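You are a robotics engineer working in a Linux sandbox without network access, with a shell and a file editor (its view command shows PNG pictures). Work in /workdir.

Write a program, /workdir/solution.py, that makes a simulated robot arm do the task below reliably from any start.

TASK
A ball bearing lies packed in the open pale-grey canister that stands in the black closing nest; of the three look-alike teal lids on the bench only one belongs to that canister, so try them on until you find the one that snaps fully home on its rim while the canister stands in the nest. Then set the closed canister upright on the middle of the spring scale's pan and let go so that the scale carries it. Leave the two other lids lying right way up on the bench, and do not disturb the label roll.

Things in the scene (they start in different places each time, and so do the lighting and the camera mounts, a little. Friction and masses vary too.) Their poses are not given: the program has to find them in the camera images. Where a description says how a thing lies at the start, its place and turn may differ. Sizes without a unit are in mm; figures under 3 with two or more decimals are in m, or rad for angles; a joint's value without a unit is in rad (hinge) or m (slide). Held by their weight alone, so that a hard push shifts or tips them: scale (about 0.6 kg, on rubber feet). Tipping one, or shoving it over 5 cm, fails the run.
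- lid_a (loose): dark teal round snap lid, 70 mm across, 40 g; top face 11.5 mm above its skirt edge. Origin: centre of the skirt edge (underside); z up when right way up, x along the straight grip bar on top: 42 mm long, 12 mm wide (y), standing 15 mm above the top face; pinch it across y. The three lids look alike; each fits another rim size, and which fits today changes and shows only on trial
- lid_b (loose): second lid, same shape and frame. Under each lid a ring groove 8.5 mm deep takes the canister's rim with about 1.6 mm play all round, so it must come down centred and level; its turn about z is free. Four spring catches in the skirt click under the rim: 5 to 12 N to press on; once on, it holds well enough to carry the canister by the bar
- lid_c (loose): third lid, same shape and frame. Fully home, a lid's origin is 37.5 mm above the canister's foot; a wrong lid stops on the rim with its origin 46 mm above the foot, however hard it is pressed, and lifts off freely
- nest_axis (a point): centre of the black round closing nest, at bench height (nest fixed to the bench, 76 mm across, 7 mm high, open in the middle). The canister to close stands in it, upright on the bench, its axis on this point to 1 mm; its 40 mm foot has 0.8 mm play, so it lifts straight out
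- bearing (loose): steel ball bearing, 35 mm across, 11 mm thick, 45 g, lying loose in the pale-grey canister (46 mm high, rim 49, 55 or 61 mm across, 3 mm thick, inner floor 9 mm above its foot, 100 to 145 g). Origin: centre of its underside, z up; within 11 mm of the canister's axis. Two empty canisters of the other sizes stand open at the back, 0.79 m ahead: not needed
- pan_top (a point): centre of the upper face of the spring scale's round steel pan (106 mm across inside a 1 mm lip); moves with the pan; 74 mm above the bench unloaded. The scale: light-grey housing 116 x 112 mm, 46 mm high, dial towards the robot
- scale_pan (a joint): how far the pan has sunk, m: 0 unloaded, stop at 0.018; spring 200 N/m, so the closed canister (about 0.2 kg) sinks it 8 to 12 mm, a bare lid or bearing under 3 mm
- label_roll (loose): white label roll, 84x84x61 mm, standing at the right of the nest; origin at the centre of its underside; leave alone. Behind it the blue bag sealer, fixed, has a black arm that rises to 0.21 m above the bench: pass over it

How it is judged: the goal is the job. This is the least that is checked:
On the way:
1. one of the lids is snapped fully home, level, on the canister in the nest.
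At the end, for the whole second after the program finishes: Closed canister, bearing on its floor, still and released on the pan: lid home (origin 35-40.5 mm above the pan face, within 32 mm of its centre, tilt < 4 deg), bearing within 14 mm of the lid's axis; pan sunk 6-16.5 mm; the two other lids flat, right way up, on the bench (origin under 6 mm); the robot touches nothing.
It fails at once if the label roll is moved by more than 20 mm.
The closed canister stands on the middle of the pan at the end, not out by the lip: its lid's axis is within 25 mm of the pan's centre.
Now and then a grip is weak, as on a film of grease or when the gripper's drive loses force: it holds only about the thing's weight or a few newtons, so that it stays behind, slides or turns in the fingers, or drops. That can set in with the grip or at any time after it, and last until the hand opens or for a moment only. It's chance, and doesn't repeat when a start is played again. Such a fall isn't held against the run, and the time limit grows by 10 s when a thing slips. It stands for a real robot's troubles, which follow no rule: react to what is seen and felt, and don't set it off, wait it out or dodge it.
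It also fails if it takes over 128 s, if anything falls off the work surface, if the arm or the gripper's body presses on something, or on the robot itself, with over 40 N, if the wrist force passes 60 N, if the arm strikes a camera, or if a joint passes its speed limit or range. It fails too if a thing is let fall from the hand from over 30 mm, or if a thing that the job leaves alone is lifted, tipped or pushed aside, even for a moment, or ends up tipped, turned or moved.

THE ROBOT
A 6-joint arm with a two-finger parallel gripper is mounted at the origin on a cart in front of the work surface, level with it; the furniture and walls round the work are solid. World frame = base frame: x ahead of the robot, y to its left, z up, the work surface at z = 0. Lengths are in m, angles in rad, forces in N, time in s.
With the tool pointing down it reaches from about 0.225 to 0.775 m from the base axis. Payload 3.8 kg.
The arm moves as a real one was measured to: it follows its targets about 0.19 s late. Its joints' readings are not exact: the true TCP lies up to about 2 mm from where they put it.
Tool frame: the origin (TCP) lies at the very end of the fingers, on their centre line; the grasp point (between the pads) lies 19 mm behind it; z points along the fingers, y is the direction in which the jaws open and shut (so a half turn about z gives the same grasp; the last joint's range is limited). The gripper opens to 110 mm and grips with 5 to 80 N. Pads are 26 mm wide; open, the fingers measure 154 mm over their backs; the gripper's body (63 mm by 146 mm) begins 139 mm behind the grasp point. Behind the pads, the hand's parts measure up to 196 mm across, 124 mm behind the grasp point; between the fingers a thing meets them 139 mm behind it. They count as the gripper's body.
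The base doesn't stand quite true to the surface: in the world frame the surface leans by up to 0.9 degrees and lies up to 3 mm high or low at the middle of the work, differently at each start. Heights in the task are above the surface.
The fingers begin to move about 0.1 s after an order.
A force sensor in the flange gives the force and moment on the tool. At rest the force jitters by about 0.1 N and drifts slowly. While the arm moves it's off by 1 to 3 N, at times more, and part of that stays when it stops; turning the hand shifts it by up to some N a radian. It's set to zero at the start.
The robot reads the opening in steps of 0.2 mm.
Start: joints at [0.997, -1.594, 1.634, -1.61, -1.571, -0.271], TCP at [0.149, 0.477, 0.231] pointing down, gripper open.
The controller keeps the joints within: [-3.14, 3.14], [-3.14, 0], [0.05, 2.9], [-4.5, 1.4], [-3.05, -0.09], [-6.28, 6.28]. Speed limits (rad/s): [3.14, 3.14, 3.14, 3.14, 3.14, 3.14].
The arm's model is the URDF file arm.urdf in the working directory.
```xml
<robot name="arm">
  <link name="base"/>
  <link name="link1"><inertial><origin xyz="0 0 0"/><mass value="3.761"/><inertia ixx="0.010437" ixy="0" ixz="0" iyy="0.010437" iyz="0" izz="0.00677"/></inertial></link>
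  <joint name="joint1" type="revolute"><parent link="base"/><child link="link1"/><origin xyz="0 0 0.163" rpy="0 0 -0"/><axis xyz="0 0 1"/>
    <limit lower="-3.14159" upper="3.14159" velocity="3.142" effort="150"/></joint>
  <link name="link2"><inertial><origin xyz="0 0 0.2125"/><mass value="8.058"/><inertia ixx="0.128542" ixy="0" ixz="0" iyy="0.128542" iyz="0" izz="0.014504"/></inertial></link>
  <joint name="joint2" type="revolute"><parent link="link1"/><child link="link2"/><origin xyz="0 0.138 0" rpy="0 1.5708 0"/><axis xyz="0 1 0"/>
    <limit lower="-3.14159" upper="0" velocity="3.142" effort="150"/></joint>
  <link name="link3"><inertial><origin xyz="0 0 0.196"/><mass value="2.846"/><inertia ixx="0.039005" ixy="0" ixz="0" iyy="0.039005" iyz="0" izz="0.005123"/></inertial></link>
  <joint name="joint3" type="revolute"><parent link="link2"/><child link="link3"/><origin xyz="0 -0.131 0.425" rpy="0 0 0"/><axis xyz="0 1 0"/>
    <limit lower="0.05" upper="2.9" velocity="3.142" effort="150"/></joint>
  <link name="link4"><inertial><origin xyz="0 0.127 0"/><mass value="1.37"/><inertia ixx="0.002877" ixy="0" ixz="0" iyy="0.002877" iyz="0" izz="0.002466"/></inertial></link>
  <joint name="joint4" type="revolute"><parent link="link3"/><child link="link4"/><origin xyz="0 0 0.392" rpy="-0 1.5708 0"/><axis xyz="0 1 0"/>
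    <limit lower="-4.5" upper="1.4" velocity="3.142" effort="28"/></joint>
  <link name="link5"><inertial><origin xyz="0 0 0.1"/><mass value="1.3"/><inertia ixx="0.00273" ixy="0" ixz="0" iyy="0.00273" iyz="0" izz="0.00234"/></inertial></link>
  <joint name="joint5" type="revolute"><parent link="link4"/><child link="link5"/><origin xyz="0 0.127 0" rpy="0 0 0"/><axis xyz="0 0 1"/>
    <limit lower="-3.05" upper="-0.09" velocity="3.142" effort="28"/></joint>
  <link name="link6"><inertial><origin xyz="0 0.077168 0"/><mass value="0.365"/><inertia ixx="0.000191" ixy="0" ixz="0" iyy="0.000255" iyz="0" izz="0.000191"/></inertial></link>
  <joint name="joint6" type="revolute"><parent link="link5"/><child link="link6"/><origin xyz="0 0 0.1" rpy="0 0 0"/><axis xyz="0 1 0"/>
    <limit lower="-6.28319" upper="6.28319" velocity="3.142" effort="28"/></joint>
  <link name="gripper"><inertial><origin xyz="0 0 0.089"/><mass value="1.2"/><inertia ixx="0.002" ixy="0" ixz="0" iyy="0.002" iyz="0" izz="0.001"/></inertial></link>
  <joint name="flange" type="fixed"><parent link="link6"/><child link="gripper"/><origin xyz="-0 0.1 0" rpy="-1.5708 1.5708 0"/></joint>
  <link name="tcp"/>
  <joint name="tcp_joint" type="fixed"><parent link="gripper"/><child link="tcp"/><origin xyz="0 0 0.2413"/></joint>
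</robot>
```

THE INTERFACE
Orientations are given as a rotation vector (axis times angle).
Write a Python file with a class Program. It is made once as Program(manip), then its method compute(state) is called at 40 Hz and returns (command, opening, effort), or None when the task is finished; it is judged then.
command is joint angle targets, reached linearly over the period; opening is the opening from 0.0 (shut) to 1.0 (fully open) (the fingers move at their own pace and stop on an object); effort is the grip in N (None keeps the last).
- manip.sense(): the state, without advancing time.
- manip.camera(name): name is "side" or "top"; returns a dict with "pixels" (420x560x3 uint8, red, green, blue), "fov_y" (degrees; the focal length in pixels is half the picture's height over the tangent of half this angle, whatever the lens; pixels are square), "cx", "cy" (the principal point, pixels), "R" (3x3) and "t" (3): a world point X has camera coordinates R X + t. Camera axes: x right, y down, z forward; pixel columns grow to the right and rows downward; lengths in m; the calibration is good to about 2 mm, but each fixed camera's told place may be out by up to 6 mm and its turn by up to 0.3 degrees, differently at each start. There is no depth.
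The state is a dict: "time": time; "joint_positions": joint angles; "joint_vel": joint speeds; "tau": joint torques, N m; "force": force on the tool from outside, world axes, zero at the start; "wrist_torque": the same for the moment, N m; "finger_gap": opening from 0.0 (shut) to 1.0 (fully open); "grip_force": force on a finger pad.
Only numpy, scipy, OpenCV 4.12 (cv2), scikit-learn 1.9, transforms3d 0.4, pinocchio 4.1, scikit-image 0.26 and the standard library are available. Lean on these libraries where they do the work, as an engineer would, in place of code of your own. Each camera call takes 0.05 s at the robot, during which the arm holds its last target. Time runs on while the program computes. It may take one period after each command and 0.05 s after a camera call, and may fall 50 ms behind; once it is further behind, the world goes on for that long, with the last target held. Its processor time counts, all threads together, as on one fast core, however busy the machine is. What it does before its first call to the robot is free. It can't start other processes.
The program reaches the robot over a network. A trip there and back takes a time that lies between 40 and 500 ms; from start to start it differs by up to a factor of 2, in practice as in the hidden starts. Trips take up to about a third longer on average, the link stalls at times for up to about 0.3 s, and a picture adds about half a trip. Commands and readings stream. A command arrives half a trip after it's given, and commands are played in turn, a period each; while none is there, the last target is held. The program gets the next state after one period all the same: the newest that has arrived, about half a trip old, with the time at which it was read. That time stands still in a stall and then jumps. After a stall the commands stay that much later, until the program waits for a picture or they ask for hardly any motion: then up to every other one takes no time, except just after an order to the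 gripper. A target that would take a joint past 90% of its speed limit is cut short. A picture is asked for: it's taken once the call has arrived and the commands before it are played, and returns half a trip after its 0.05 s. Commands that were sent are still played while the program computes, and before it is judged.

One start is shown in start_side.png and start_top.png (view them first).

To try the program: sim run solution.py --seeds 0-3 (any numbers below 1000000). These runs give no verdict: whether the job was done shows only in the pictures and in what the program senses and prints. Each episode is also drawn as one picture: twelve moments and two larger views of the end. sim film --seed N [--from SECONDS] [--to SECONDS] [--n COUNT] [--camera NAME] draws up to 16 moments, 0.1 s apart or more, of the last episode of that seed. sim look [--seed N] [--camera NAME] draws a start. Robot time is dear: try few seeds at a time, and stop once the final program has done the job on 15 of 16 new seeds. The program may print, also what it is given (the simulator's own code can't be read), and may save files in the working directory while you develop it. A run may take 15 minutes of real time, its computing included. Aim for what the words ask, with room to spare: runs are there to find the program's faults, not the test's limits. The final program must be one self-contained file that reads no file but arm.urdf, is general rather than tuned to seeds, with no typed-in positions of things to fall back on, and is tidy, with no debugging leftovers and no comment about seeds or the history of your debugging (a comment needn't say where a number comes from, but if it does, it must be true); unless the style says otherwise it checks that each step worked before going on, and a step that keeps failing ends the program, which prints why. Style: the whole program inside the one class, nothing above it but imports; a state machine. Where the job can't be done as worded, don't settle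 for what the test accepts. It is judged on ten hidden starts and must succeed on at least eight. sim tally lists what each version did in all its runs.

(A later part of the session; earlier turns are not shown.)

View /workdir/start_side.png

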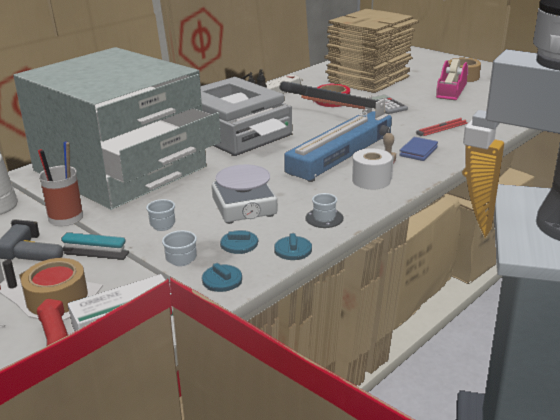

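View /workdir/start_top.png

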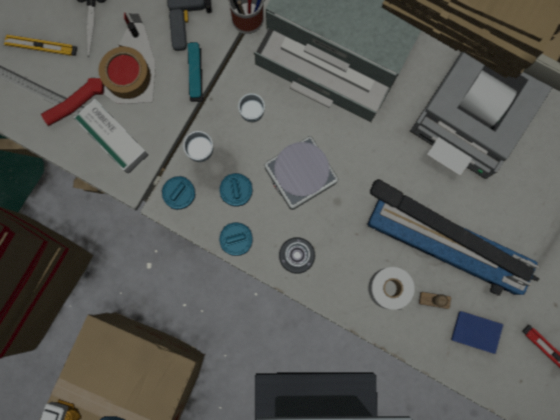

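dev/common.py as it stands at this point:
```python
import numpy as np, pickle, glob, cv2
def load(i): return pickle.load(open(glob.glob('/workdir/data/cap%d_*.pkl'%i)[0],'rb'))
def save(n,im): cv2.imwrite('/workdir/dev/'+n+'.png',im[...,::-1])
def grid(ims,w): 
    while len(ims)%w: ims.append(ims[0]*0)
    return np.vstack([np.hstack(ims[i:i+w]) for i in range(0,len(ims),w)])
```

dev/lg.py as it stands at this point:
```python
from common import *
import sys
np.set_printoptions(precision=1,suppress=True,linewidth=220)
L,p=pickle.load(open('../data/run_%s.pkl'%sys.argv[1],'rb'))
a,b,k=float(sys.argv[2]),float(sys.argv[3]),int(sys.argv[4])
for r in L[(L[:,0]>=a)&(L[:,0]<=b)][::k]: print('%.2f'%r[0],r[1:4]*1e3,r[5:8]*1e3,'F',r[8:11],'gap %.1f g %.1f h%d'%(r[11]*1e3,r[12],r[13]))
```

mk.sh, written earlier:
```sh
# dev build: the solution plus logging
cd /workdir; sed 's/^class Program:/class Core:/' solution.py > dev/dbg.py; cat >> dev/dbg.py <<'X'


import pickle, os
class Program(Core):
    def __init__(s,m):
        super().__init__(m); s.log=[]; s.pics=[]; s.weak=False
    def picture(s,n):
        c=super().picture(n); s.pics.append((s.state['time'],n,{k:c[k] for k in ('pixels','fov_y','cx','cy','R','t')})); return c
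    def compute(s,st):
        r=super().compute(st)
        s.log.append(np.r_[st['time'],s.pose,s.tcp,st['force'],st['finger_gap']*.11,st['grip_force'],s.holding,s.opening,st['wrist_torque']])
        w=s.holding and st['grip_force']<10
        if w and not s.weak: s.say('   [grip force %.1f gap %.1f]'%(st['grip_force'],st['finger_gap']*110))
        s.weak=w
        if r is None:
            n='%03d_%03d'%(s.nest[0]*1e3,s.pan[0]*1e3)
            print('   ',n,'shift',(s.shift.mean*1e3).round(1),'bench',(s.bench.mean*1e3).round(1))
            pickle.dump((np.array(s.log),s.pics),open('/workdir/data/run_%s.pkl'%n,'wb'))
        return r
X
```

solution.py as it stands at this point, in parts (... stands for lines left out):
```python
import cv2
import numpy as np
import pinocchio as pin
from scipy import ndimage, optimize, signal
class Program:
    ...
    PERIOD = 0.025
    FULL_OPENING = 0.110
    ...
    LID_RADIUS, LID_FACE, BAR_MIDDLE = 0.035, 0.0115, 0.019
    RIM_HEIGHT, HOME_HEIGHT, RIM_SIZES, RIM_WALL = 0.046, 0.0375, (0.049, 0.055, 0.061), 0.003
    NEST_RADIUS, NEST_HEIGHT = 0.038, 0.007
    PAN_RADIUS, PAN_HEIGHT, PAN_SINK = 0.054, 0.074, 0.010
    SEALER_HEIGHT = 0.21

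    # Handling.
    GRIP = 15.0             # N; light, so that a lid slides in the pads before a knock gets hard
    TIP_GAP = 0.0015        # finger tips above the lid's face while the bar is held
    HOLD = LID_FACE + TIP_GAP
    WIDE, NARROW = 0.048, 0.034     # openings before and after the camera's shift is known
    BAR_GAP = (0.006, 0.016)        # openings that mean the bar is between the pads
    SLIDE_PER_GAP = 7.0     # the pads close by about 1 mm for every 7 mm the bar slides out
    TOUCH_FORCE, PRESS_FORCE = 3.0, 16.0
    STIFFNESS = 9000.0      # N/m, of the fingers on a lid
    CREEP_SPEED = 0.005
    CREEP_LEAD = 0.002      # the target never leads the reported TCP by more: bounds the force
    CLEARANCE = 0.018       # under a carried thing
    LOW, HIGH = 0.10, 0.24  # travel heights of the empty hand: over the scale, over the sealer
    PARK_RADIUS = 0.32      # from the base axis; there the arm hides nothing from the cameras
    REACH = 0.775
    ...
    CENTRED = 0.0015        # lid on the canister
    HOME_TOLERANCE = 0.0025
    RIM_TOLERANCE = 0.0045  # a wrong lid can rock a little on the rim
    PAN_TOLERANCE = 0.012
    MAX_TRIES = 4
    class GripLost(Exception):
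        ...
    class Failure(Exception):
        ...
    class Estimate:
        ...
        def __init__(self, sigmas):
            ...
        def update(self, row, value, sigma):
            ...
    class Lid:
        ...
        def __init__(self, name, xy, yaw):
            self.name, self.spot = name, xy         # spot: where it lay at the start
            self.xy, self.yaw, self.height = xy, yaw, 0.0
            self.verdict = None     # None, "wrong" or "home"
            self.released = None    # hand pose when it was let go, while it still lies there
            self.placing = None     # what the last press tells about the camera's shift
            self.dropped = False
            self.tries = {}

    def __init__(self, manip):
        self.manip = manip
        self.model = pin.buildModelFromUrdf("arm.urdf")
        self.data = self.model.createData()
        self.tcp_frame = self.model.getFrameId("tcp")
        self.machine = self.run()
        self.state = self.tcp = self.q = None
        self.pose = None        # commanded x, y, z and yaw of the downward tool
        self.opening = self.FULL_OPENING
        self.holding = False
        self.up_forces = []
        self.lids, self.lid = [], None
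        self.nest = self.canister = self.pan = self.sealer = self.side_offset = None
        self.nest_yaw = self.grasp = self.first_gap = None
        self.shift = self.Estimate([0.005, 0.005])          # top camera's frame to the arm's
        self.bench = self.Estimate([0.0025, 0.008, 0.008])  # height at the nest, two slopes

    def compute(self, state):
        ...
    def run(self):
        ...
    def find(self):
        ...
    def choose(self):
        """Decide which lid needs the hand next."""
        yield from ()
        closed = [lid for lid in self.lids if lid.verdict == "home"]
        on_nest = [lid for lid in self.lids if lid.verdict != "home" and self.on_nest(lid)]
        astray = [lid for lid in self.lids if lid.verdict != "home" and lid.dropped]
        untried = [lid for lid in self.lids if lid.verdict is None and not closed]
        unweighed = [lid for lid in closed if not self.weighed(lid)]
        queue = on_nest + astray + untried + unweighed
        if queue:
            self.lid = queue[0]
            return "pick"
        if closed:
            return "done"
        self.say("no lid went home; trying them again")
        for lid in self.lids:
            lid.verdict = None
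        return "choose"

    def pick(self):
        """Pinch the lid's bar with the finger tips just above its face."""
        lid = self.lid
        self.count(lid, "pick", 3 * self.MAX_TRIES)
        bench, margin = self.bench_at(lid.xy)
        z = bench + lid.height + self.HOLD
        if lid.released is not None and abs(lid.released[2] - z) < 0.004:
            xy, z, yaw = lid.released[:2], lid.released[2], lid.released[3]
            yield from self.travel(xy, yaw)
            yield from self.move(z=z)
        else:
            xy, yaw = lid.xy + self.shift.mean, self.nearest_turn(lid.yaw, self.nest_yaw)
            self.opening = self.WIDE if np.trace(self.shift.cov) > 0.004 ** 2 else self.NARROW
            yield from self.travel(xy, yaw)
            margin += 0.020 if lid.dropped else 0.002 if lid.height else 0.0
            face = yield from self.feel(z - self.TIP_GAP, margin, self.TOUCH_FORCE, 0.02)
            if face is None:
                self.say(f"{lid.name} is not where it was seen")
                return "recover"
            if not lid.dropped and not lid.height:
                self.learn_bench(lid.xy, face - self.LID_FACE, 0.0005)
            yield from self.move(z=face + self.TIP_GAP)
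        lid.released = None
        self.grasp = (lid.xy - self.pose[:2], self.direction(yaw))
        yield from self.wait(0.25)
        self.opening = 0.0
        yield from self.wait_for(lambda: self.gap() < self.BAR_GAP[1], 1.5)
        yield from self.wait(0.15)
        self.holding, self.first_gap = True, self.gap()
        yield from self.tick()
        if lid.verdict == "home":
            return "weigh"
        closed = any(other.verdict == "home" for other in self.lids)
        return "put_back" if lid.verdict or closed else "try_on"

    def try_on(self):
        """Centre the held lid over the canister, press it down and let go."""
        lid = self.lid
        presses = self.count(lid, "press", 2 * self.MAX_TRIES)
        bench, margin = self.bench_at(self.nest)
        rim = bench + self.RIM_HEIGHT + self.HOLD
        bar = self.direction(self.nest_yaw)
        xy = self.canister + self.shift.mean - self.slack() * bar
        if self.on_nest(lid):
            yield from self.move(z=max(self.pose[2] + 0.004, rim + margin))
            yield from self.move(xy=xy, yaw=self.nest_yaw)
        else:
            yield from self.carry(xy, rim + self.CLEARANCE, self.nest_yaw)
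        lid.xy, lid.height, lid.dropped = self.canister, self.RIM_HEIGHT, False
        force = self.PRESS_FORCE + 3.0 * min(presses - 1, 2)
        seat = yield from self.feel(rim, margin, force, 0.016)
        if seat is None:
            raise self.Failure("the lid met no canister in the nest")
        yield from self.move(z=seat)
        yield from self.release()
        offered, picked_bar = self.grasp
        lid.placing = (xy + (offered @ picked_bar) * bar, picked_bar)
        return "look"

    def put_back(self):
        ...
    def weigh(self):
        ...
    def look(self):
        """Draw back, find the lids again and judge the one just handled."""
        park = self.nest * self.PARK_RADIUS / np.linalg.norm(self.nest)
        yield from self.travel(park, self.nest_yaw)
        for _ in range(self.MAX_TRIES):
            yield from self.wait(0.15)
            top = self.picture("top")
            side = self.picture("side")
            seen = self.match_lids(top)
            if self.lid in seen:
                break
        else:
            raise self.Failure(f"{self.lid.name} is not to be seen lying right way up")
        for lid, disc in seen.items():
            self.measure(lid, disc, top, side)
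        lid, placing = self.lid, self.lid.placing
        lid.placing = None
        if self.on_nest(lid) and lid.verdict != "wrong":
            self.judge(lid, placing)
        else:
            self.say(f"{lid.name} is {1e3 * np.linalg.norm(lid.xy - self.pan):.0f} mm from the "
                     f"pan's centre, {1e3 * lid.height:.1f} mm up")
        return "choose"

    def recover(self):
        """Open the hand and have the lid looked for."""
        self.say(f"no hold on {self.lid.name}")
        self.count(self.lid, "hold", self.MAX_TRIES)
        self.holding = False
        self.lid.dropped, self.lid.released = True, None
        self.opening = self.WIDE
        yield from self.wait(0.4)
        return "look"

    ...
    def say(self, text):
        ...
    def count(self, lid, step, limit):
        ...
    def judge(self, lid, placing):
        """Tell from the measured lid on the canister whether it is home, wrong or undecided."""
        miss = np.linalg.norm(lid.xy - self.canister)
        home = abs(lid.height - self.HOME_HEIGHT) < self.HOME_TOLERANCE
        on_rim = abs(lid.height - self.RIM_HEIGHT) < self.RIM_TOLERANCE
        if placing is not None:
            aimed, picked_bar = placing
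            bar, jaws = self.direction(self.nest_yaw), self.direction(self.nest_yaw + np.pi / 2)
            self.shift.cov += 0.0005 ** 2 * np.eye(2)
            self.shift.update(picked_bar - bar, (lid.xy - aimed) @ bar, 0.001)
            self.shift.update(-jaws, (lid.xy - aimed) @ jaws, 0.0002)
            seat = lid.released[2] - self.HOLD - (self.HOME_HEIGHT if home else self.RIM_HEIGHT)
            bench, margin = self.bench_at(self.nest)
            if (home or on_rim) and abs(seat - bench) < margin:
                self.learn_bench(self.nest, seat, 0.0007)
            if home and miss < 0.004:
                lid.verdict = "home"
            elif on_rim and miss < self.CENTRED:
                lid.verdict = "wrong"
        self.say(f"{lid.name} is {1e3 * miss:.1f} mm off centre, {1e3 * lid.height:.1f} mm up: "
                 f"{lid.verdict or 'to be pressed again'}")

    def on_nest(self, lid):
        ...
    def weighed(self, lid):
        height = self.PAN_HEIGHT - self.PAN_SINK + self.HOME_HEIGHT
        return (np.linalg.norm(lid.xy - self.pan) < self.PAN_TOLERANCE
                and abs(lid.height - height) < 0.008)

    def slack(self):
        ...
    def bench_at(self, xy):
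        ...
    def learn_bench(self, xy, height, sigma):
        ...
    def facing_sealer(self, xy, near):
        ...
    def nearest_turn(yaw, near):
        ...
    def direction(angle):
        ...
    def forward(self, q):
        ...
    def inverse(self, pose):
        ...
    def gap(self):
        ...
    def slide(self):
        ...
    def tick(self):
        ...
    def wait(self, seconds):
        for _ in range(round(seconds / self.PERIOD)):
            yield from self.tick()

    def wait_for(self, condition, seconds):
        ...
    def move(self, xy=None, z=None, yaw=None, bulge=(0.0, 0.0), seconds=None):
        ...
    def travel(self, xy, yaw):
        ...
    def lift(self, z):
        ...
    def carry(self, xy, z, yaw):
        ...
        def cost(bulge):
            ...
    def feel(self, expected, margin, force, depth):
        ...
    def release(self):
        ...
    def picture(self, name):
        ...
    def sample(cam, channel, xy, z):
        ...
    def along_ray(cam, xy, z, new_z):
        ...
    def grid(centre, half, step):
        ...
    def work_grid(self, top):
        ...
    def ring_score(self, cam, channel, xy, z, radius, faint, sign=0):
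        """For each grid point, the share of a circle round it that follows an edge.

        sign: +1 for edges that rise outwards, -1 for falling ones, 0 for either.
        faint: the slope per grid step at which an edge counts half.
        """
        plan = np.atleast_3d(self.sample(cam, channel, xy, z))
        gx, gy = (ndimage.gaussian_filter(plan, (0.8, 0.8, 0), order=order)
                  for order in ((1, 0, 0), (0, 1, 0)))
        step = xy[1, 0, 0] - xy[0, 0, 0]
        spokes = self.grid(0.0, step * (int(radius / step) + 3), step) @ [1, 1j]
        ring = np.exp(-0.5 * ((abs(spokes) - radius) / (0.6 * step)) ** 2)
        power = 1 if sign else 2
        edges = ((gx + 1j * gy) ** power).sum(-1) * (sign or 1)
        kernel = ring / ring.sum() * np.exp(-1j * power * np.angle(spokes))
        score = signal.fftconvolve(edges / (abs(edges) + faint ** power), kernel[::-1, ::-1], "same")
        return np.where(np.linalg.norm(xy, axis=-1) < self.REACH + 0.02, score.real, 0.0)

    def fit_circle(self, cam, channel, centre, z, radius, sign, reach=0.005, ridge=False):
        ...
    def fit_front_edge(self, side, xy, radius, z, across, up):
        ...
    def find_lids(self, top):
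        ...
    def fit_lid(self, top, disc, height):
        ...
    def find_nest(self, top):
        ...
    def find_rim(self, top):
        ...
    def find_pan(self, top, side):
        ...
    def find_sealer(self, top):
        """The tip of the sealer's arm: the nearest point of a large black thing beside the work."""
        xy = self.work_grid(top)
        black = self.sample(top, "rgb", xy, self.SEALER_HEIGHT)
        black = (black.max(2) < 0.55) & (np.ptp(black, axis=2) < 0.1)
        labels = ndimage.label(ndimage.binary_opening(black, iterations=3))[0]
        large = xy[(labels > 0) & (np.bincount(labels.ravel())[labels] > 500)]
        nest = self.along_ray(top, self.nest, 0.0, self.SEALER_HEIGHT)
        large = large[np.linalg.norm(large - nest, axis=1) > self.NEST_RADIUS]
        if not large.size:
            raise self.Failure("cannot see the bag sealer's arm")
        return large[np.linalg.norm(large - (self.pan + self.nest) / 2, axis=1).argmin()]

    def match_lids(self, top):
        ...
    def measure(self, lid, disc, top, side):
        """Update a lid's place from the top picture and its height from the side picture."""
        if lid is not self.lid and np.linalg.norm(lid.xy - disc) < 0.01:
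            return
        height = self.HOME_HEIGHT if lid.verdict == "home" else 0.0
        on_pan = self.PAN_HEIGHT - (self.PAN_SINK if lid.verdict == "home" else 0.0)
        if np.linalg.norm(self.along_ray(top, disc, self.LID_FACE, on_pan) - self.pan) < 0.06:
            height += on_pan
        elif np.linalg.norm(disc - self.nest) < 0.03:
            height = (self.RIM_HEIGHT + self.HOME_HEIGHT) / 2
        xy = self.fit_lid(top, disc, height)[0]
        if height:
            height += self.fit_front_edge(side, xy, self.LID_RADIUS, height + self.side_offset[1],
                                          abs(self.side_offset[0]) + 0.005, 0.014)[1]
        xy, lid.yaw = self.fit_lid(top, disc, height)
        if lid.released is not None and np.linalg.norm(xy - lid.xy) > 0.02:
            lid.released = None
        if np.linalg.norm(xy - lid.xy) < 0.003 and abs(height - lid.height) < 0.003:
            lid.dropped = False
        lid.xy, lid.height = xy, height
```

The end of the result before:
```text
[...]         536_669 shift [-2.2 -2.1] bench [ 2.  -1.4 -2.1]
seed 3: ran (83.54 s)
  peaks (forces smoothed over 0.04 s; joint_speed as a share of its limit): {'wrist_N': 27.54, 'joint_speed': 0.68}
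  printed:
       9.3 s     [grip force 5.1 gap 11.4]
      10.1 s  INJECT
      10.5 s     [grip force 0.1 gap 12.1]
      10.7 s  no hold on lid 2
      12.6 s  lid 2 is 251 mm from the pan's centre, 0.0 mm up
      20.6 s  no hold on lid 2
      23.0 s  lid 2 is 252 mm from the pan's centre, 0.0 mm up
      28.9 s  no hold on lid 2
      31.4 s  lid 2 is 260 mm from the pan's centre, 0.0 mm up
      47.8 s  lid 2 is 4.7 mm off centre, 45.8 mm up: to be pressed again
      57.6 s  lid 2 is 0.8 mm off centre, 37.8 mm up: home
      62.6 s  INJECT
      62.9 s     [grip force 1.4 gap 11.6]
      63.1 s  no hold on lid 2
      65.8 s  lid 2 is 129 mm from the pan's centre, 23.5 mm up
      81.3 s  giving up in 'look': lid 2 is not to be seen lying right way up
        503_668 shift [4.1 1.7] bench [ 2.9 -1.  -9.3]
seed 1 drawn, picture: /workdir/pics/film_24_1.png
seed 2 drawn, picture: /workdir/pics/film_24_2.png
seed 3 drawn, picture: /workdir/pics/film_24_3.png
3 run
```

```bash
cd /workdir/dev; python3 -c "
from common import *
z=lambda im,s:cv2.resize(im,None,fx=s,fy=s,interpolation=cv2.INTER_CUBIC)
o=[]
for f,ts in (('539_686',(13,43)),('503_668',(12.6,23,31.4,65.8,81))):
  L,p=pickle.load(open('../data/run_%s.pkl'%f,'rb'))
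  T=np.array([x[0] for x in p[::2]])
  for t in ts:
    i=np.argmin(abs(T-t))*2
    o.append(np.vstack([z(np.clip(p[i][2]['pixels'][120:300,190:380]*1.5,0,255).astype('u1'),2.6),z(p[i+1][2]['pixels'][150:290,180:370],2.6)]))
save('a',grid(o,4))
"; python3 lg.py 503_668 17.5 21 6
```

View /workdir/dev/a.png

```text
17.50 [563.6 204.9  25.7] [563.6 204.9  27.7] F [-2.  -0.3  0.1] gap 48.1 g 0.1 h0
17.65 [563.6 204.9  25.1] [563.6 204.9  27.1] F [-1.5 -0.4  0.1] gap 48.1 g 0.1 h0
17.80 [563.6 204.9  24.4] [563.6 204.9  26.4] F [-1.8 -0.2  0.4] gap 48.1 g 0.1 h0
17.94 [563.6 204.9  23.8] [563.6 204.9  25.8] F [-1.7 -0.2  0.2] gap 48.1 g 0.1 h0
18.11 [563.6 204.9  23.1] [563.6 204.9  25.1] F [-2.2 -0.8  0.1] gap 48.1 g 0.1 h0
18.25 [563.6 204.9  22.5] [563.7 204.9  24.5] F [-1.5 -0.6  0.8] gap 48.1 g 0.4 h0
18.39 [563.6 204.9  22. ] [563.7 204.9  24. ] F [-1.9 -0.9  2.3] gap 48.1 g 1.0 h0
18.56 [563.6 204.9  23.5] [563.8 204.9  23.4] F [-2.1 -0.5  3.6] gap 48.1 g 1.9 h0
18.71 [563.6 204.9  25.4] [563.9 204.9  22.9] F [-2.6 -0.4  5. ] gap 48.1 g 2.6 h0
18.85 [563.6 204.9  25.4] [564.  204.9  22.6] F [-2.7 -0.6  6. ] gap 48.1 g 3.2 h0
19.00 [563.6 204.9  25.4] [563.8 204.9  24.1] F [-2.  -0.5  1.3] gap 48.1 g 0.8 h0
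19.16 [563.6 204.9  25.4] [563.6 204.9  25.1] F [-1.7 -0.4 -0.8] gap 48.1 g 0.1 h0
19.31 [563.6 204.9  25.4] [563.6 204.9  25.4] F [-1.7 -0.4 -0. ] gap 41.5 g 15.1 h0
19.45 [563.6 204.9  25.4] [563.6 204.9  25.4] F [-1.9 -0.6  0. ] gap 41.2 g 15.0 h0
19.60 [563.6 204.9  25.4] [563.6 204.9  25.4] F [-1.9 -0.5 -0.1] gap 41.2 g 15.0 h0
19.75 [563.6 204.9  25.4] [563.6 204.9  25.4] F [-1.9 -0.2 -0. ] gap 41.2 g 15.0 h0
19.90 [563.6 204.9  25.4] [563.6 204.9  25.4] F [-2.2 -0.4  0.1] gap 41.2 g 15.0 h0
20.05 [563.6 204.9  25.4] [563.6 204.9  25.4] F [-1.7 -0.5 -0. ] gap 41.2 g 15.0 h0
20.20 [563.6 204.9  25.4] [563.6 204.9  25.4] F [-1.8 -0.3 -0.2] gap 41.2 g 15.0 h0
20.35 [563.6 204.9  25.4] [563.6 204.9  25.4] F [-2.2 -0.3 -0.2] gap 41.2 g 15.0 h0
20.50 [563.6 204.9  25.4] [563.6 204.9  25.4] F [-1.9 -0.3 -0.2] gap 41.2 g 15.0 h0
20.65 [563.6 204.9  25.4] [563.6 204.9  25.4] F [-2.  -0.5  0.1] gap 41.2 g 15.0 h0
20.80 [563.6 204.9  25.4] [563.6 204.9  25.4] F [-2.  -0.1  0.2] gap 41.2 g 15.0 h0
20.95 [563.6 204.9  25.4] [563.6 204.9  25.4] F [-1.7 -0.6 -0.4] gap 43.6 g 3.8 h0
```

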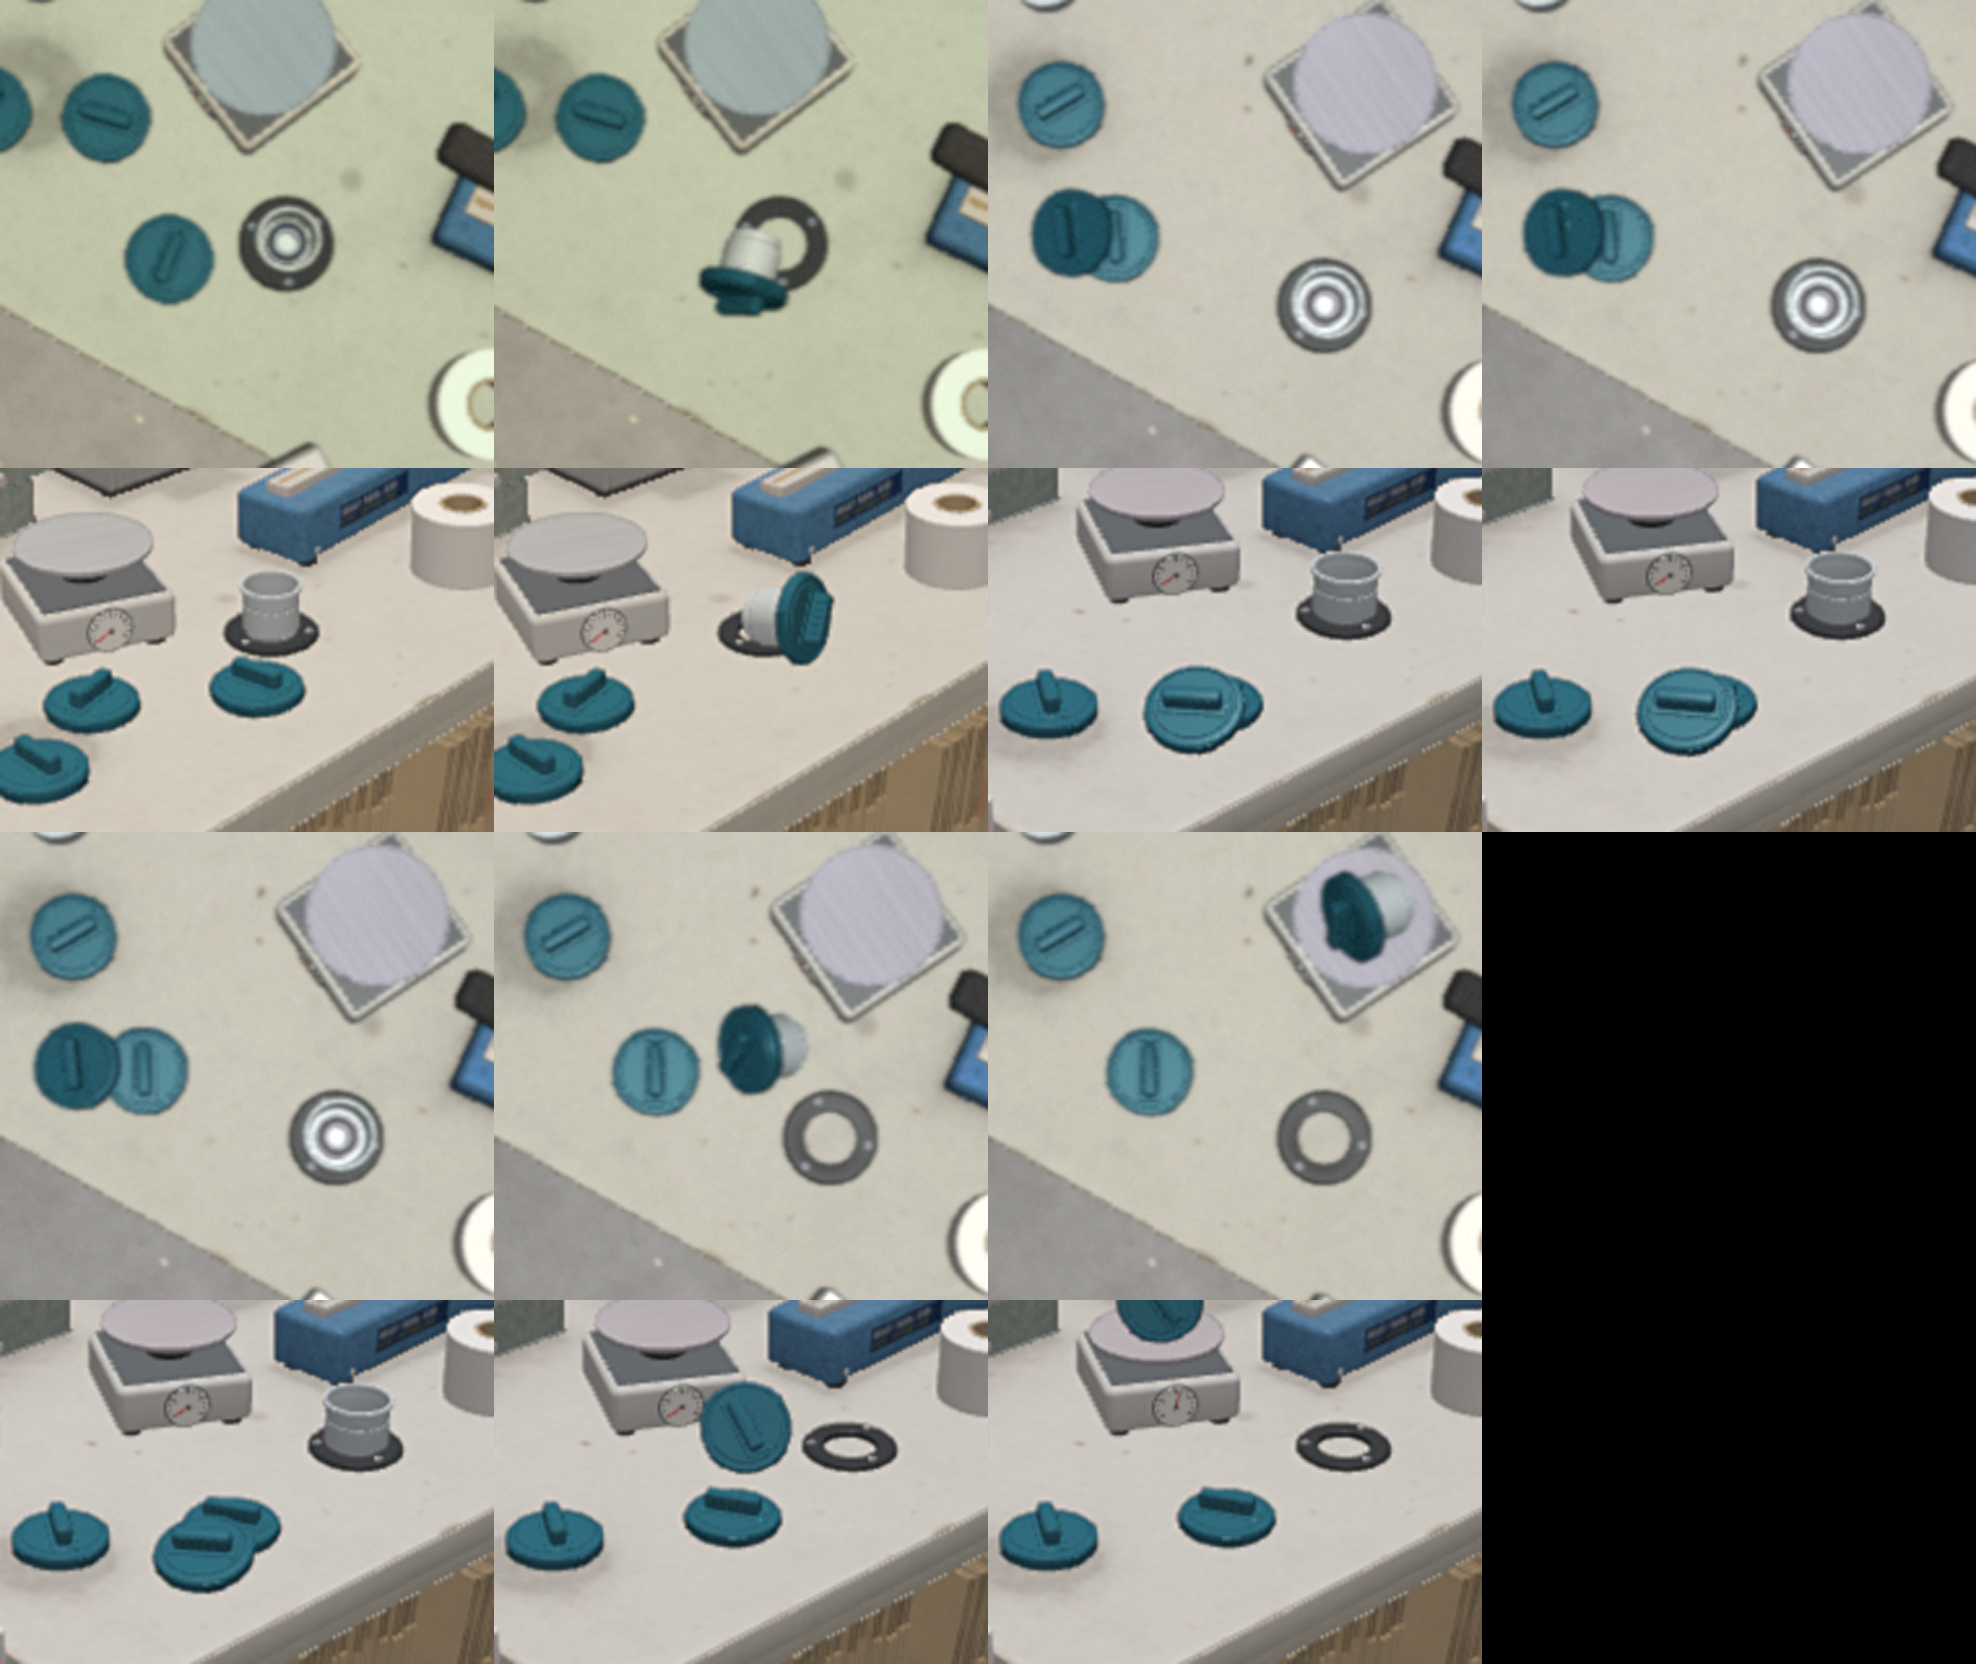

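```bash
cd /workdir; python3 - <<'E'
s=open('solution.py').read()
def rep(a,b):
    global s
    assert s.count(a)==1,a
    s=s.replace(a,b)
rep("        yield from ()\n","        yield from self.tick()\n")
rep('''        self.say("no lid went home; trying them again")
''','''        if self.second_round:
            raise self.Failure("no lid goes home on the canister")
        self.second_round = True
        self.say("no lid went home; trying them again")
''')
rep("self.holding = False\n        self.up_forces","self.holding = self.second_round = False\n        self.up_forces")
rep('''        if lid is not self.lid and np.linalg.norm(lid.xy - disc) < 0.01:
            return
''','')
rep('''        lid.placing = None
        if self.on_nest''','''        lid.placing = None
        if lid.verdict == "home" and lid.height < self.HOME_HEIGHT - 0.008:
            raise self.Failure("the closed canister has fallen over")
        if self.on_nest''')
rep('''            self.say(f"{lid.name} is {1e3 * np.linalg.norm(lid.xy - self.pan):.0f} mm from the "
                     f"pan's centre, {1e3 * lid.height:.1f} mm up")''',
'''            self.say(f"{lid.name} is {1e3 * np.linalg.norm(lid.xy - self.pan):.0f} mm from the "
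                     f"pan's centre, {1e3 * lid.height:.1f} mm up")''')
rep('self.count(self.lid, "hold", self.MAX_TRIES)\n        self.holding = False','self.holding = False\n        self.count(self.lid, "hold", self.MAX_TRIES + 1)')
rep('''        score = signal.fftconvolve(edges / (abs(edges) + faint ** power), kernel[::-1, ::-1], "same")''',
'''        votes = edges / (abs(edges) + faint ** power)
        score = signal.fftconvolve(votes, kernel[::-1, ::-1], "same")''')
rep('''"""The tip of the sealer's arm: the nearest point of a large black thing beside the work."""''','''"""The tip of the sealer's arm: the nearest point of the large black thing by the work."""''')
open('solution.py','w').write(s)
E
bash dev/mk.sh; sim run dev/dbg.py --seeds 100-103
```

```text
seed 100: ran (40.75 s, 0.16 s of it while the program computed)
  peaks (forces smoothed over 0.04 s; joint_speed as a share of its limit): {'wrist_N': 24.0, 'joint_speed': 0.6}
  printed:
      15.6 s  lid 3 is 10.0 mm off centre, 46.3 mm up: to be pressed again
      26.6 s  lid 3 is 0.3 mm off centre, 37.8 mm up: home
      38.1 s  lid 3 is 4 mm from the pan's centre, 102.0 mm up
      39.1 s  done: the closed canister stands on the scale
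        512_661 shift [5.  6.7] bench [  1.2  -2.5 -10.1]
seed 101: ran (76.41 s, 0.14 s of it while the program computed)
  peaks (forces smoothed over 0.04 s; joint_speed as a share of its limit): {'wrist_N': 23.16, 'joint_speed': 0.62}
  printed:
      15.3 s  lid 3 is 3.4 mm off centre, 45.3 mm up: to be pressed again
      22.9 s  lid 3 is 0.1 mm off centre, 45.3 mm up: wrong
      42.4 s  lid 1 is 0.8 mm off centre, 45.8 mm up: wrong
      63.7 s  lid 2 is 1.5 mm off centre, 37.3 mm up: home
      74.2 s  lid 2 is 2 mm from the pan's centre, 104.0 mm up
      74.9 s  done: the closed canister stands on the scale
        526_686 shift [ 2.6 -1.1] bench [-1.1  7.7 -6.3]
seed 102: ran (83.21 s, 0.11 s of it while the program computed)
  peaks (forces smoothed over 0.04 s; joint_speed as a share of its limit): {'wrist_N': 26.43, 'joint_speed': 0.6}
  printed:
      17.1 s  lid 1 is 7.2 mm off centre, 44.3 mm up: to be pressed again
      25.2 s  lid 1 is 0.9 mm off centre, 44.8 mm up: wrong
      46.2 s  lid 3 is 0.6 mm off centre, 44.8 mm up: wrong
      69.5 s  lid 2 is 0.5 mm off centre, 36.8 mm up: home
      80.6 s  lid 2 is 2 mm from the pan's centre, 99.5 mm up
      81.6 s  done: the closed canister stands on the scale
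        490_695 shift [-4.3 -5.5] bench [-0.9  0.   2. ]
seed 103: ran (38.43 s, 0.15 s of it while the program computed)
  peaks (forces smoothed over 0.04 s; joint_speed as a share of its limit): {'wrist_N': 26.32, 'joint_speed': 0.7}
  printed:
      15.9 s  lid 1 is 9.3 mm off centre, 44.8 mm up: to be pressed again
      25.7 s  lid 1 is 1.1 mm off centre, 36.8 mm up: home
      36.1 s  lid 1 is 5 mm from the pan's centre, 101.0 mm up
      36.9 s  done: the closed canister stands on the scale
        502_687 shift [-1.  -8.1] bench [-1.2 -1.1 -1.1]
seed 100 drawn, picture: /workdir/pics/film_28_100.png
seed 101 drawn, picture: /workdir/pics/film_28_101.png
seed 102 drawn, picture: /workdir/pics/film_28_102.png
seed 103 drawn, picture: /workdir/pics/film_28_103.png
4 run
```

```bash
cd /workdir; python3 - <<'E'
s=open('solution.py').read()
def rep(a,b):
    global s
    assert s.count(a)==1,a
    s=s.replace(a,b)
rep("lid.placing = (xy + (offered @ picked_bar) * bar, picked_bar)","lid.placing = (xy + (offered @ picked_bar) * bar, picked_bar, seat)")
rep("aimed, picked_bar = placing","aimed, picked_bar, seat = placing")
rep("seat = lid.released[2] - self.HOLD - (self.HOME_HEIGHT if home else self.RIM_HEIGHT)","foot = seat - self.HOLD - (self.HOME_HEIGHT if home else self.RIM_HEIGHT)")
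rep("abs(seat - bench) < margin","abs(foot - bench) < margin")
rep("self.learn_bench(self.nest, seat,","self.learn_bench(self.nest, foot,")
rep('''        if lid.released is not None and np.linalg.norm(xy - lid.xy) > 0.02:
            lid.released = None
        if np.linalg.norm(xy - lid.xy) < 0.003 and''','''        moved = np.linalg.norm(xy - lid.xy)
        if moved > 0.02:
            lid.dropped, lid.released = True, None
        elif moved < 0.003 and''')
rep("abs(lid.height - height) < 0.008","abs(lid.height - height) < 0.011")
rep("light, so that a lid slides in the pads before a knock gets hard","light, so that a knocked lid can give way in the pads")
rep("# what the last press tells about the camera's shift","# last press: aimed centre, bar as picked up, TCP height")
rep("            self.dropped = False\n","            self.dropped = False    # it may be lying askew\n")
rep('''        self.grasp = (lid.xy''','''        # The lid as seen relative to the TCP, and the direction in which the pads leave it free.
        self.grasp = (lid.xy''')
rep('''            self.shift.cov += 0.0005''','''            # The jaws centre the lid across its bar; along it, the error made at the pick stays.
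            self.shift.cov += 0.0005''')
open('solution.py','w').write(s)
E
sed -n 95,345p solution.py; awk 'length>100' solution.py; wc -l solution.py
```

```bash
cd /workdir; sim run solution.py --seeds 200-207
```

```text
        self.holding = self.second_round = False
        self.up_forces = []
        self.lids, self.lid = [], None
        self.nest = self.canister = self.pan = self.sealer = self.side_offset = None
        self.nest_yaw = self.grasp = self.first_gap = None
        self.shift = self.Estimate([0.005, 0.005])          # top camera's frame to the arm's
        self.bench = self.Estimate([0.0025, 0.008, 0.008])  # height at the nest, two slopes

    def compute(self, state):
        self.state = state
        tool = self.forward(state["joint_positions"])
        self.tcp = tool.translation
        self.up_forces = self.up_forces[-5:] + [state["force"][2]]
        if self.q is None:
            self.q = np.array(state["joint_positions"], float)
            self.pose = np.append(self.tcp, np.arctan2(tool.rotation[1, 0], tool.rotation[0, 0]))
        if next(self.machine, "finished") == "finished":
            return None
        self.q = self.inverse(self.pose)
        return self.q, self.opening / self.FULL_OPENING, self.GRIP

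    # ------------------------------------------------------------------ states

    def run(self):
        states = {"find": self.find, "choose": self.choose, "pick": self.pick,
                  "try_on": self.try_on, "put_back": self.put_back, "weigh": self.weigh,
                  "look": self.look, "recover": self.recover}
        name = "find"
        while name != "done":
            try:
                name = yield from states[name]()
            except self.GripLost:
                name = "recover"
            except self.Failure as reason:
                self.say(f"giving up in '{name}': {reason}")
                return
        self.say("done: the closed canister stands on the scale")

    def find(self):
        """Locate everything from the start pose."""
        for _ in range(self.MAX_TRIES):
            top, side = self.picture("top"), self.picture("side")
            discs = self.find_lids(top)
            self.nest, self.pan = self.find_nest(top), self.find_pan(top, side)
            if len(discs) == 3 and self.nest is not None and self.pan is not None:
                break
            yield from self.wait(0.2)
        else:
            raise self.Failure(f"saw {len(discs)} lids, nest at {self.nest}, pan at {self.pan}")
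        self.canister = self.find_rim(top)
        self.sealer = self.find_sealer(top)
        self.side_offset = self.fit_front_edge(side, self.nest, self.NEST_RADIUS, 0.0, 0.028, 0.025)
        self.nest_yaw = self.facing_sealer(self.nest, self.pose[3])
        for number, disc in enumerate(discs, 1):
            xy, yaw = self.fit_lid(top, disc, 0.0)
            self.lids.append(self.Lid(f"lid {number}", xy, yaw))
        # A lid that must be turned far on its way to the nest tells most about the shift.
        self.lids.sort(key=lambda lid: -abs(np.sin(lid.yaw - self.nest_yaw)))
        return "choose"

    def choose(self):
        """Decide which lid needs the hand next."""
        yield from self.tick()
        closed = [lid for lid in self.lids if lid.verdict == "home"]
        on_nest = [lid for lid in self.lids if lid.verdict != "home" and self.on_nest(lid)]
        astray = [lid for lid in self.lids if lid.verdict != "home" and lid.dropped]
        untried = [lid for lid in self.lids if lid.verdict is None and not closed]
        unweighed = [lid for lid in closed if not self.weighed(lid)]
        queue = on_nest + astray + untried + unweighed
        if queue:
            self.lid = queue[0]
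            return "pick"
        if closed:
            return "done"
        if self.second_round:
            raise self.Failure("no lid goes home on the canister")
        self.second_round = True
        self.say("no lid went home; trying them again")
        for lid in self.lids:
            lid.verdict = None
        return "choose"

    def pick(self):
        """Pinch the lid's bar with the finger tips just above its face."""
        lid = self.lid
        self.count(lid, "pick", 3 * self.MAX_TRIES)
        bench, margin = self.bench_at(lid.xy)
        z = bench + lid.height + self.HOLD
        if lid.released is not None and abs(lid.released[2] - z) < 0.004:
            xy, z, yaw = lid.released[:2], lid.released[2], lid.released[3]
            yield from self.travel(xy, yaw)
            yield from self.move(z=z)
        else:
            xy, yaw = lid.xy + self.shift.mean, self.nearest_turn(lid.yaw, self.nest_yaw)
            self.opening = self.WIDE if np.trace(self.shift.cov) > 0.004 ** 2 else self.NARROW
            yield from self.travel(xy, yaw)
            margin += 0.020 if lid.dropped else 0.002 if lid.height else 0.0
            face = yield from self.feel(z - self.TIP_GAP, margin, self.TOUCH_FORCE, 0.02)
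            if face is None:
                self.say(f"{lid.name} is not where it was seen")
                return "recover"
            if not lid.dropped and not lid.height:
                self.learn_bench(lid.xy, face - self.LID_FACE, 0.0005)
            yield from self.move(z=face + self.TIP_GAP)
        lid.released = None
        # The lid as seen relative to the TCP, and the direction in which the pads leave it free.
        self.grasp = (lid.xy - self.pose[:2], self.direction(yaw))
        yield from self.wait(0.25)
        self.opening = 0.0
        yield from self.wait_for(lambda: self.gap() < self.BAR_GAP[1], 1.5)
        yield from self.wait(0.15)
        self.holding, self.first_gap = True, self.gap()
        yield from self.tick()
        if lid.verdict == "home":
            return "weigh"
        closed = any(other.verdict == "home" for other in self.lids)
        return "put_back" if lid.verdict or closed else "try_on"

    def try_on(self):
        """Centre the held lid over the canister, press it down and let go."""
        lid = self.lid
        presses = self.count(lid, "press", 2 * self.MAX_TRIES)
        bench, margin = self.bench_at(self.nest)
        rim = bench + self.RIM_HEIGHT + self.HOLD
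        bar = self.direction(self.nest_yaw)
        xy = self.canister + self.shift.mean - self.slack() * bar
        if self.on_nest(lid):
            yield from self.move(z=max(self.pose[2] + 0.004, rim + margin))
            yield from self.move(xy=xy, yaw=self.nest_yaw)
        else:
            yield from self.carry(xy, rim + self.CLEARANCE, self.nest_yaw)
        lid.xy, lid.height, lid.dropped = self.canister, self.RIM_HEIGHT, False
        force = self.PRESS_FORCE + 3.0 * min(presses - 1, 2)
        seat = yield from self.feel(rim, margin, force, 0.016)
        if seat is None:
            raise self.Failure("the lid met no canister in the nest")
        yield from self.move(z=seat)
        yield from self.release()
        offered, picked_bar = self.grasp
        lid.placing = (xy + (offered @ picked_bar) * bar, picked_bar, seat)
        return "look"

    def put_back(self):
        """Lay the held lid where it was found."""
        lid = self.lid
        self.count(lid, "put back", self.MAX_TRIES)
        bench, margin = self.bench_at(lid.spot)
        xy = lid.spot + self.shift.mean - self.slack() * self.direction(self.nest_yaw)
        above_rim = self.bench_at(self.nest)[0] + self.RIM_HEIGHT + self.HOLD + self.CLEARANCE
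        yield from self.carry(xy, above_rim, self.nest_yaw)
        lid.xy, lid.yaw, lid.height, lid.dropped = lid.spot, self.nest_yaw, 0.0, False
        seat = yield from self.feel(bench + self.HOLD, margin, self.TOUCH_FORCE, 0.01)
        if seat is None:
            raise self.Failure(f"{lid.name} met no bench")
        yield from self.move(z=seat)
        yield from self.release()
        return "choose"

    def weigh(self):
        """Carry the closed canister to the pan, lower it until the spring bears it, let go."""
        lid = self.lid
        self.count(lid, "weigh", self.MAX_TRIES)
        yaw = self.facing_sealer(self.pan, self.pose[3])
        xy = self.pan + self.shift.mean - self.slack() * self.direction(yaw)
        touch = self.bench_at(self.pan)[0] + self.PAN_HEIGHT + self.HOME_HEIGHT + self.HOLD
        yield from self.carry(xy, touch + self.CLEARANCE, yaw)
        lid.xy, lid.dropped = self.pan, False
        yield from self.wait(0.3)
        yield from self.move(z=touch + self.slide())
        yield from self.move(z=touch + self.slide() - self.PAN_SINK, seconds=0.8)
        yield from self.release()
        return "look"

    def look(self):
        """Draw back, find the lids again and judge the one just handled."""
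        park = self.nest * self.PARK_RADIUS / np.linalg.norm(self.nest)
        yield from self.travel(park, self.nest_yaw)
        for _ in range(self.MAX_TRIES):
            yield from self.wait(0.15)
            top = self.picture("top")
            side = self.picture("side")
            seen = self.match_lids(top)
            if self.lid in seen:
                break
        else:
            raise self.Failure(f"{self.lid.name} is not to be seen lying right way up")
        for lid, disc in seen.items():
            self.measure(lid, disc, top, side)
        lid, placing = self.lid, self.lid.placing
        lid.placing = None
        if lid.verdict == "home" and lid.height < self.HOME_HEIGHT - 0.008:
            raise self.Failure("the closed canister has fallen over")
        if self.on_nest(lid) and lid.verdict != "wrong":
            self.judge(lid, placing)
        else:
            self.say(f"{lid.name} is {1e3 * np.linalg.norm(lid.xy - self.pan):.0f} mm from the "
                     f"pan's centre, {1e3 * lid.height:.1f} mm up")
        return "choose"

    def recover(self):
        """Open the hand and have the lid looked for."""
        self.say(f"no hold on {self.lid.name}")
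        self.holding = False
        self.count(self.lid, "hold", self.MAX_TRIES + 1)
        self.lid.dropped, self.lid.released = True, None
        self.opening = self.WIDE
        yield from self.wait(0.4)
        return "look"

    # ------------------------------------------------------------------ bookkeeping

    def say(self, text):
        print(f"{self.state['time']:6.1f} s  {text}")

    def count(self, lid, step, limit):
        """Number this attempt at a step, and end the job when there have been too many."""
        lid.tries[step] = lid.tries.get(step, 0) + 1
        if lid.tries[step] > limit:
            raise self.Failure(f"'{step}' keeps failing for {lid.name}")
        return lid.tries[step]

    def judge(self, lid, placing):
        """Tell from the measured lid on the canister whether it is home, wrong or undecided."""
        miss = np.linalg.norm(lid.xy - self.canister)
        home = abs(lid.height - self.HOME_HEIGHT) < self.HOME_TOLERANCE
        on_rim = abs(lid.height - self.RIM_HEIGHT) < self.RIM_TOLERANCE
        if placing is not None:
            aimed, picked_bar, seat = placing
            bar, jaws = self.direction(self.nest_yaw), self.direction(self.nest_yaw + np.pi / 2)
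            # The jaws centre the lid across its bar; along it, the error made at the pick stays.
            self.shift.cov += 0.0005 ** 2 * np.eye(2)
            self.shift.update(picked_bar - bar, (lid.xy - aimed) @ bar, 0.001)
            self.shift.update(-jaws, (lid.xy - aimed) @ jaws, 0.0002)
            foot = seat - self.HOLD - (self.HOME_HEIGHT if home else self.RIM_HEIGHT)
            bench, margin = self.bench_at(self.nest)
            if (home or on_rim) and abs(foot - bench) < margin:
                self.learn_bench(self.nest, foot, 0.0007)
            if home and miss < 0.004:
                lid.verdict = "home"
            elif on_rim and miss < self.CENTRED:
                lid.verdict = "wrong"
        self.say(f"{lid.name} is {1e3 * miss:.1f} mm off centre, {1e3 * lid.height:.1f} mm up: "
                 f"{lid.verdict or 'to be pressed again'}")

    def on_nest(self, lid):
        return np.linalg.norm(lid.xy - self.nest) < 0.03

    def weighed(self, lid):
        height = self.PAN_HEIGHT - self.PAN_SINK + self.HOME_HEIGHT
        return (np.linalg.norm(lid.xy - self.pan) < self.PAN_TOLERANCE
                and abs(lid.height - height) < 0.011)
671 solution.py
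```

```text
seed 200: ran (67.09 s, 0.11 s of it while the program computed)
  peaks (forces smoothed over 0.04 s; joint_speed as a share of its limit): {'wrist_N': 23.37, 'joint_speed': 0.67}
  printed:
      16.4 s  lid 1 is 5.7 mm off centre, 46.8 mm up: to be pressed again
      26.7 s  lid 1 is 0.5 mm off centre, 46.8 mm up: wrong
      52.8 s  lid 2 is 1.1 mm off centre, 38.3 mm up: home
      64.3 s  lid 2 is 2 mm from the pan's centre, 104.5 mm up
      65.5 s  done: the closed canister stands on the scale
seed 201: ran (87.68 s, 0.23 s of it while the program computed)
  peaks (forces smoothed over 0.04 s; joint_speed as a share of its limit): {'wrist_N': 28.13, 'joint_speed': 0.58}
  printed:
      18.3 s  lid 1 is 3.6 mm off centre, 45.3 mm up: to be pressed again
      28.6 s  lid 1 is 1.6 mm off centre, 45.3 mm up: to be pressed again
      38.2 s  lid 1 is 0.8 mm off centre, 45.3 mm up: wrong
      53.6 s  no hold on lid 2
      56.2 s  lid 2 is 285 mm from the pan's centre, 0.0 mm up
      73.7 s  lid 2 is 1.3 mm off centre, 37.3 mm up: home
      84.9 s  lid 2 is 1 mm from the pan's centre, 100.5 mm up
      86.0 s  done: the closed canister stands on the scale
seed 202: ran (63.92 s, 0.28 s of it while the program computed)
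  peaks (forces smoothed over 0.04 s; joint_speed as a share of its limit): {'wrist_N': 25.05, 'joint_speed': 0.76}
  printed:
      17.7 s  lid 3 is 2.1 mm off centre, 45.8 mm up: to be pressed again
      26.4 s  lid 3 is 0.1 mm off centre, 46.3 mm up: wrong
      50.1 s  lid 1 is 0.6 mm off centre, 37.8 mm up: home
      61.2 s  lid 1 is 1 mm from the pan's centre, 102.0 mm up
      62.3 s  done: the closed canister stands on the scale
seed 203: ran (39.42 s, 0.17 s of it while the program computed)
  peaks (forces smoothed over 0.04 s; joint_speed as a share of its limit): {'wrist_N': 29.89, 'joint_speed': 0.67}
  printed:
      15.6 s  lid 1 is 6.7 mm off centre, 45.8 mm up: to be pressed again
      25.9 s  lid 1 is 1.0 mm off centre, 37.8 mm up: home
      36.8 s  lid 1 is 1 mm from the pan's centre, 101.5 mm up
      37.8 s  done: the closed canister stands on the scale
seed 204: ran (64.78 s, 0.38 s of it while the program computed)
  peaks (forces smoothed over 0.04 s; joint_speed as a share of its limit): {'wrist_N': 24.11, 'joint_speed': 0.69}
  printed:
      17.6 s  lid 2 is 2.6 mm off centre, 46.3 mm up: to be pressed again
      26.4 s  lid 2 is 0.4 mm off centre, 46.3 mm up: wrong
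      51.2 s  lid 3 is 1.2 mm off centre, 37.8 mm up: home
      61.9 s  lid 3 is 7 mm from the pan's centre, 101.5 mm up
      63.1 s  done: the closed canister stands on the scale
seed 205: ran (32.48 s, 0.09 s of it while the program computed)
  peaks (forces smoothed over 0.04 s; joint_speed as a share of its limit): {'wrist_N': 24.34, 'joint_speed': 0.67}
  printed:
      19.0 s  lid 3 is 1.2 mm off centre, 37.8 mm up: home
      29.9 s  lid 3 is 0 mm from the pan's centre, 104.0 mm up
      30.9 s  done: the closed canister stands on the scale
seed 206: ran (80.63 s, 0.28 s of it while the program computed)
  peaks (forces smoothed over 0.04 s; joint_speed as a share of its limit): {'wrist_N': 25.45, 'joint_speed': 0.69}
  printed:
      17.7 s  lid 1 is 0.8 mm off centre, 45.3 mm up: wrong
      38.6 s  lid 2 is 2.8 mm off centre, 45.3 mm up: to be pressed again
      46.2 s  lid 2 is 0.2 mm off centre, 45.3 mm up: wrong
      67.8 s  lid 3 is 0.2 mm off centre, 37.3 mm up: home
      78.3 s  lid 3 is 1 mm from the pan's centre, 103.0 mm up
      79.1 s  done: the closed canister stands on the scale
seed 207: ran (55.29 s, 0.17 s of it while the program computed)
  peaks (forces smoothed over 0.04 s; joint_speed as a share of its limit): {'wrist_N': 25.76, 'joint_speed': 0.57}
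  printed:
      13.4 s  lid 3 is 11.1 mm off centre, 45.8 mm up: to be pressed again
      20.9 s  lid 3 is 0.9 mm off centre, 45.8 mm up: wrong
      42.6 s  lid 2 is 0.4 mm off centre, 37.8 mm up: home
      53.1 s  lid 2 is 1 mm from the pan's centre, 100.5 mm up
      53.8 s  done: the closed canister stands on the scale
seed 200 drawn, picture: /workdir/pics/film_36_200.png
seed 201 drawn, picture: /workdir/pics/film_36_201.png
seed 202 drawn, picture: /workdir/pics/film_36_202.png
seed 203 drawn, picture: /workdir/pics/film_36_203.png
seed 204 drawn, picture: /workdir/pics/film_36_204.png
seed 205 drawn, picture: /workdir/pics/film_36_205.png
seed 206 drawn, picture: /workdir/pics/film_36_206.png
seed 207 drawn, picture: /workdir/pics/film_36_207.png
8 run
```

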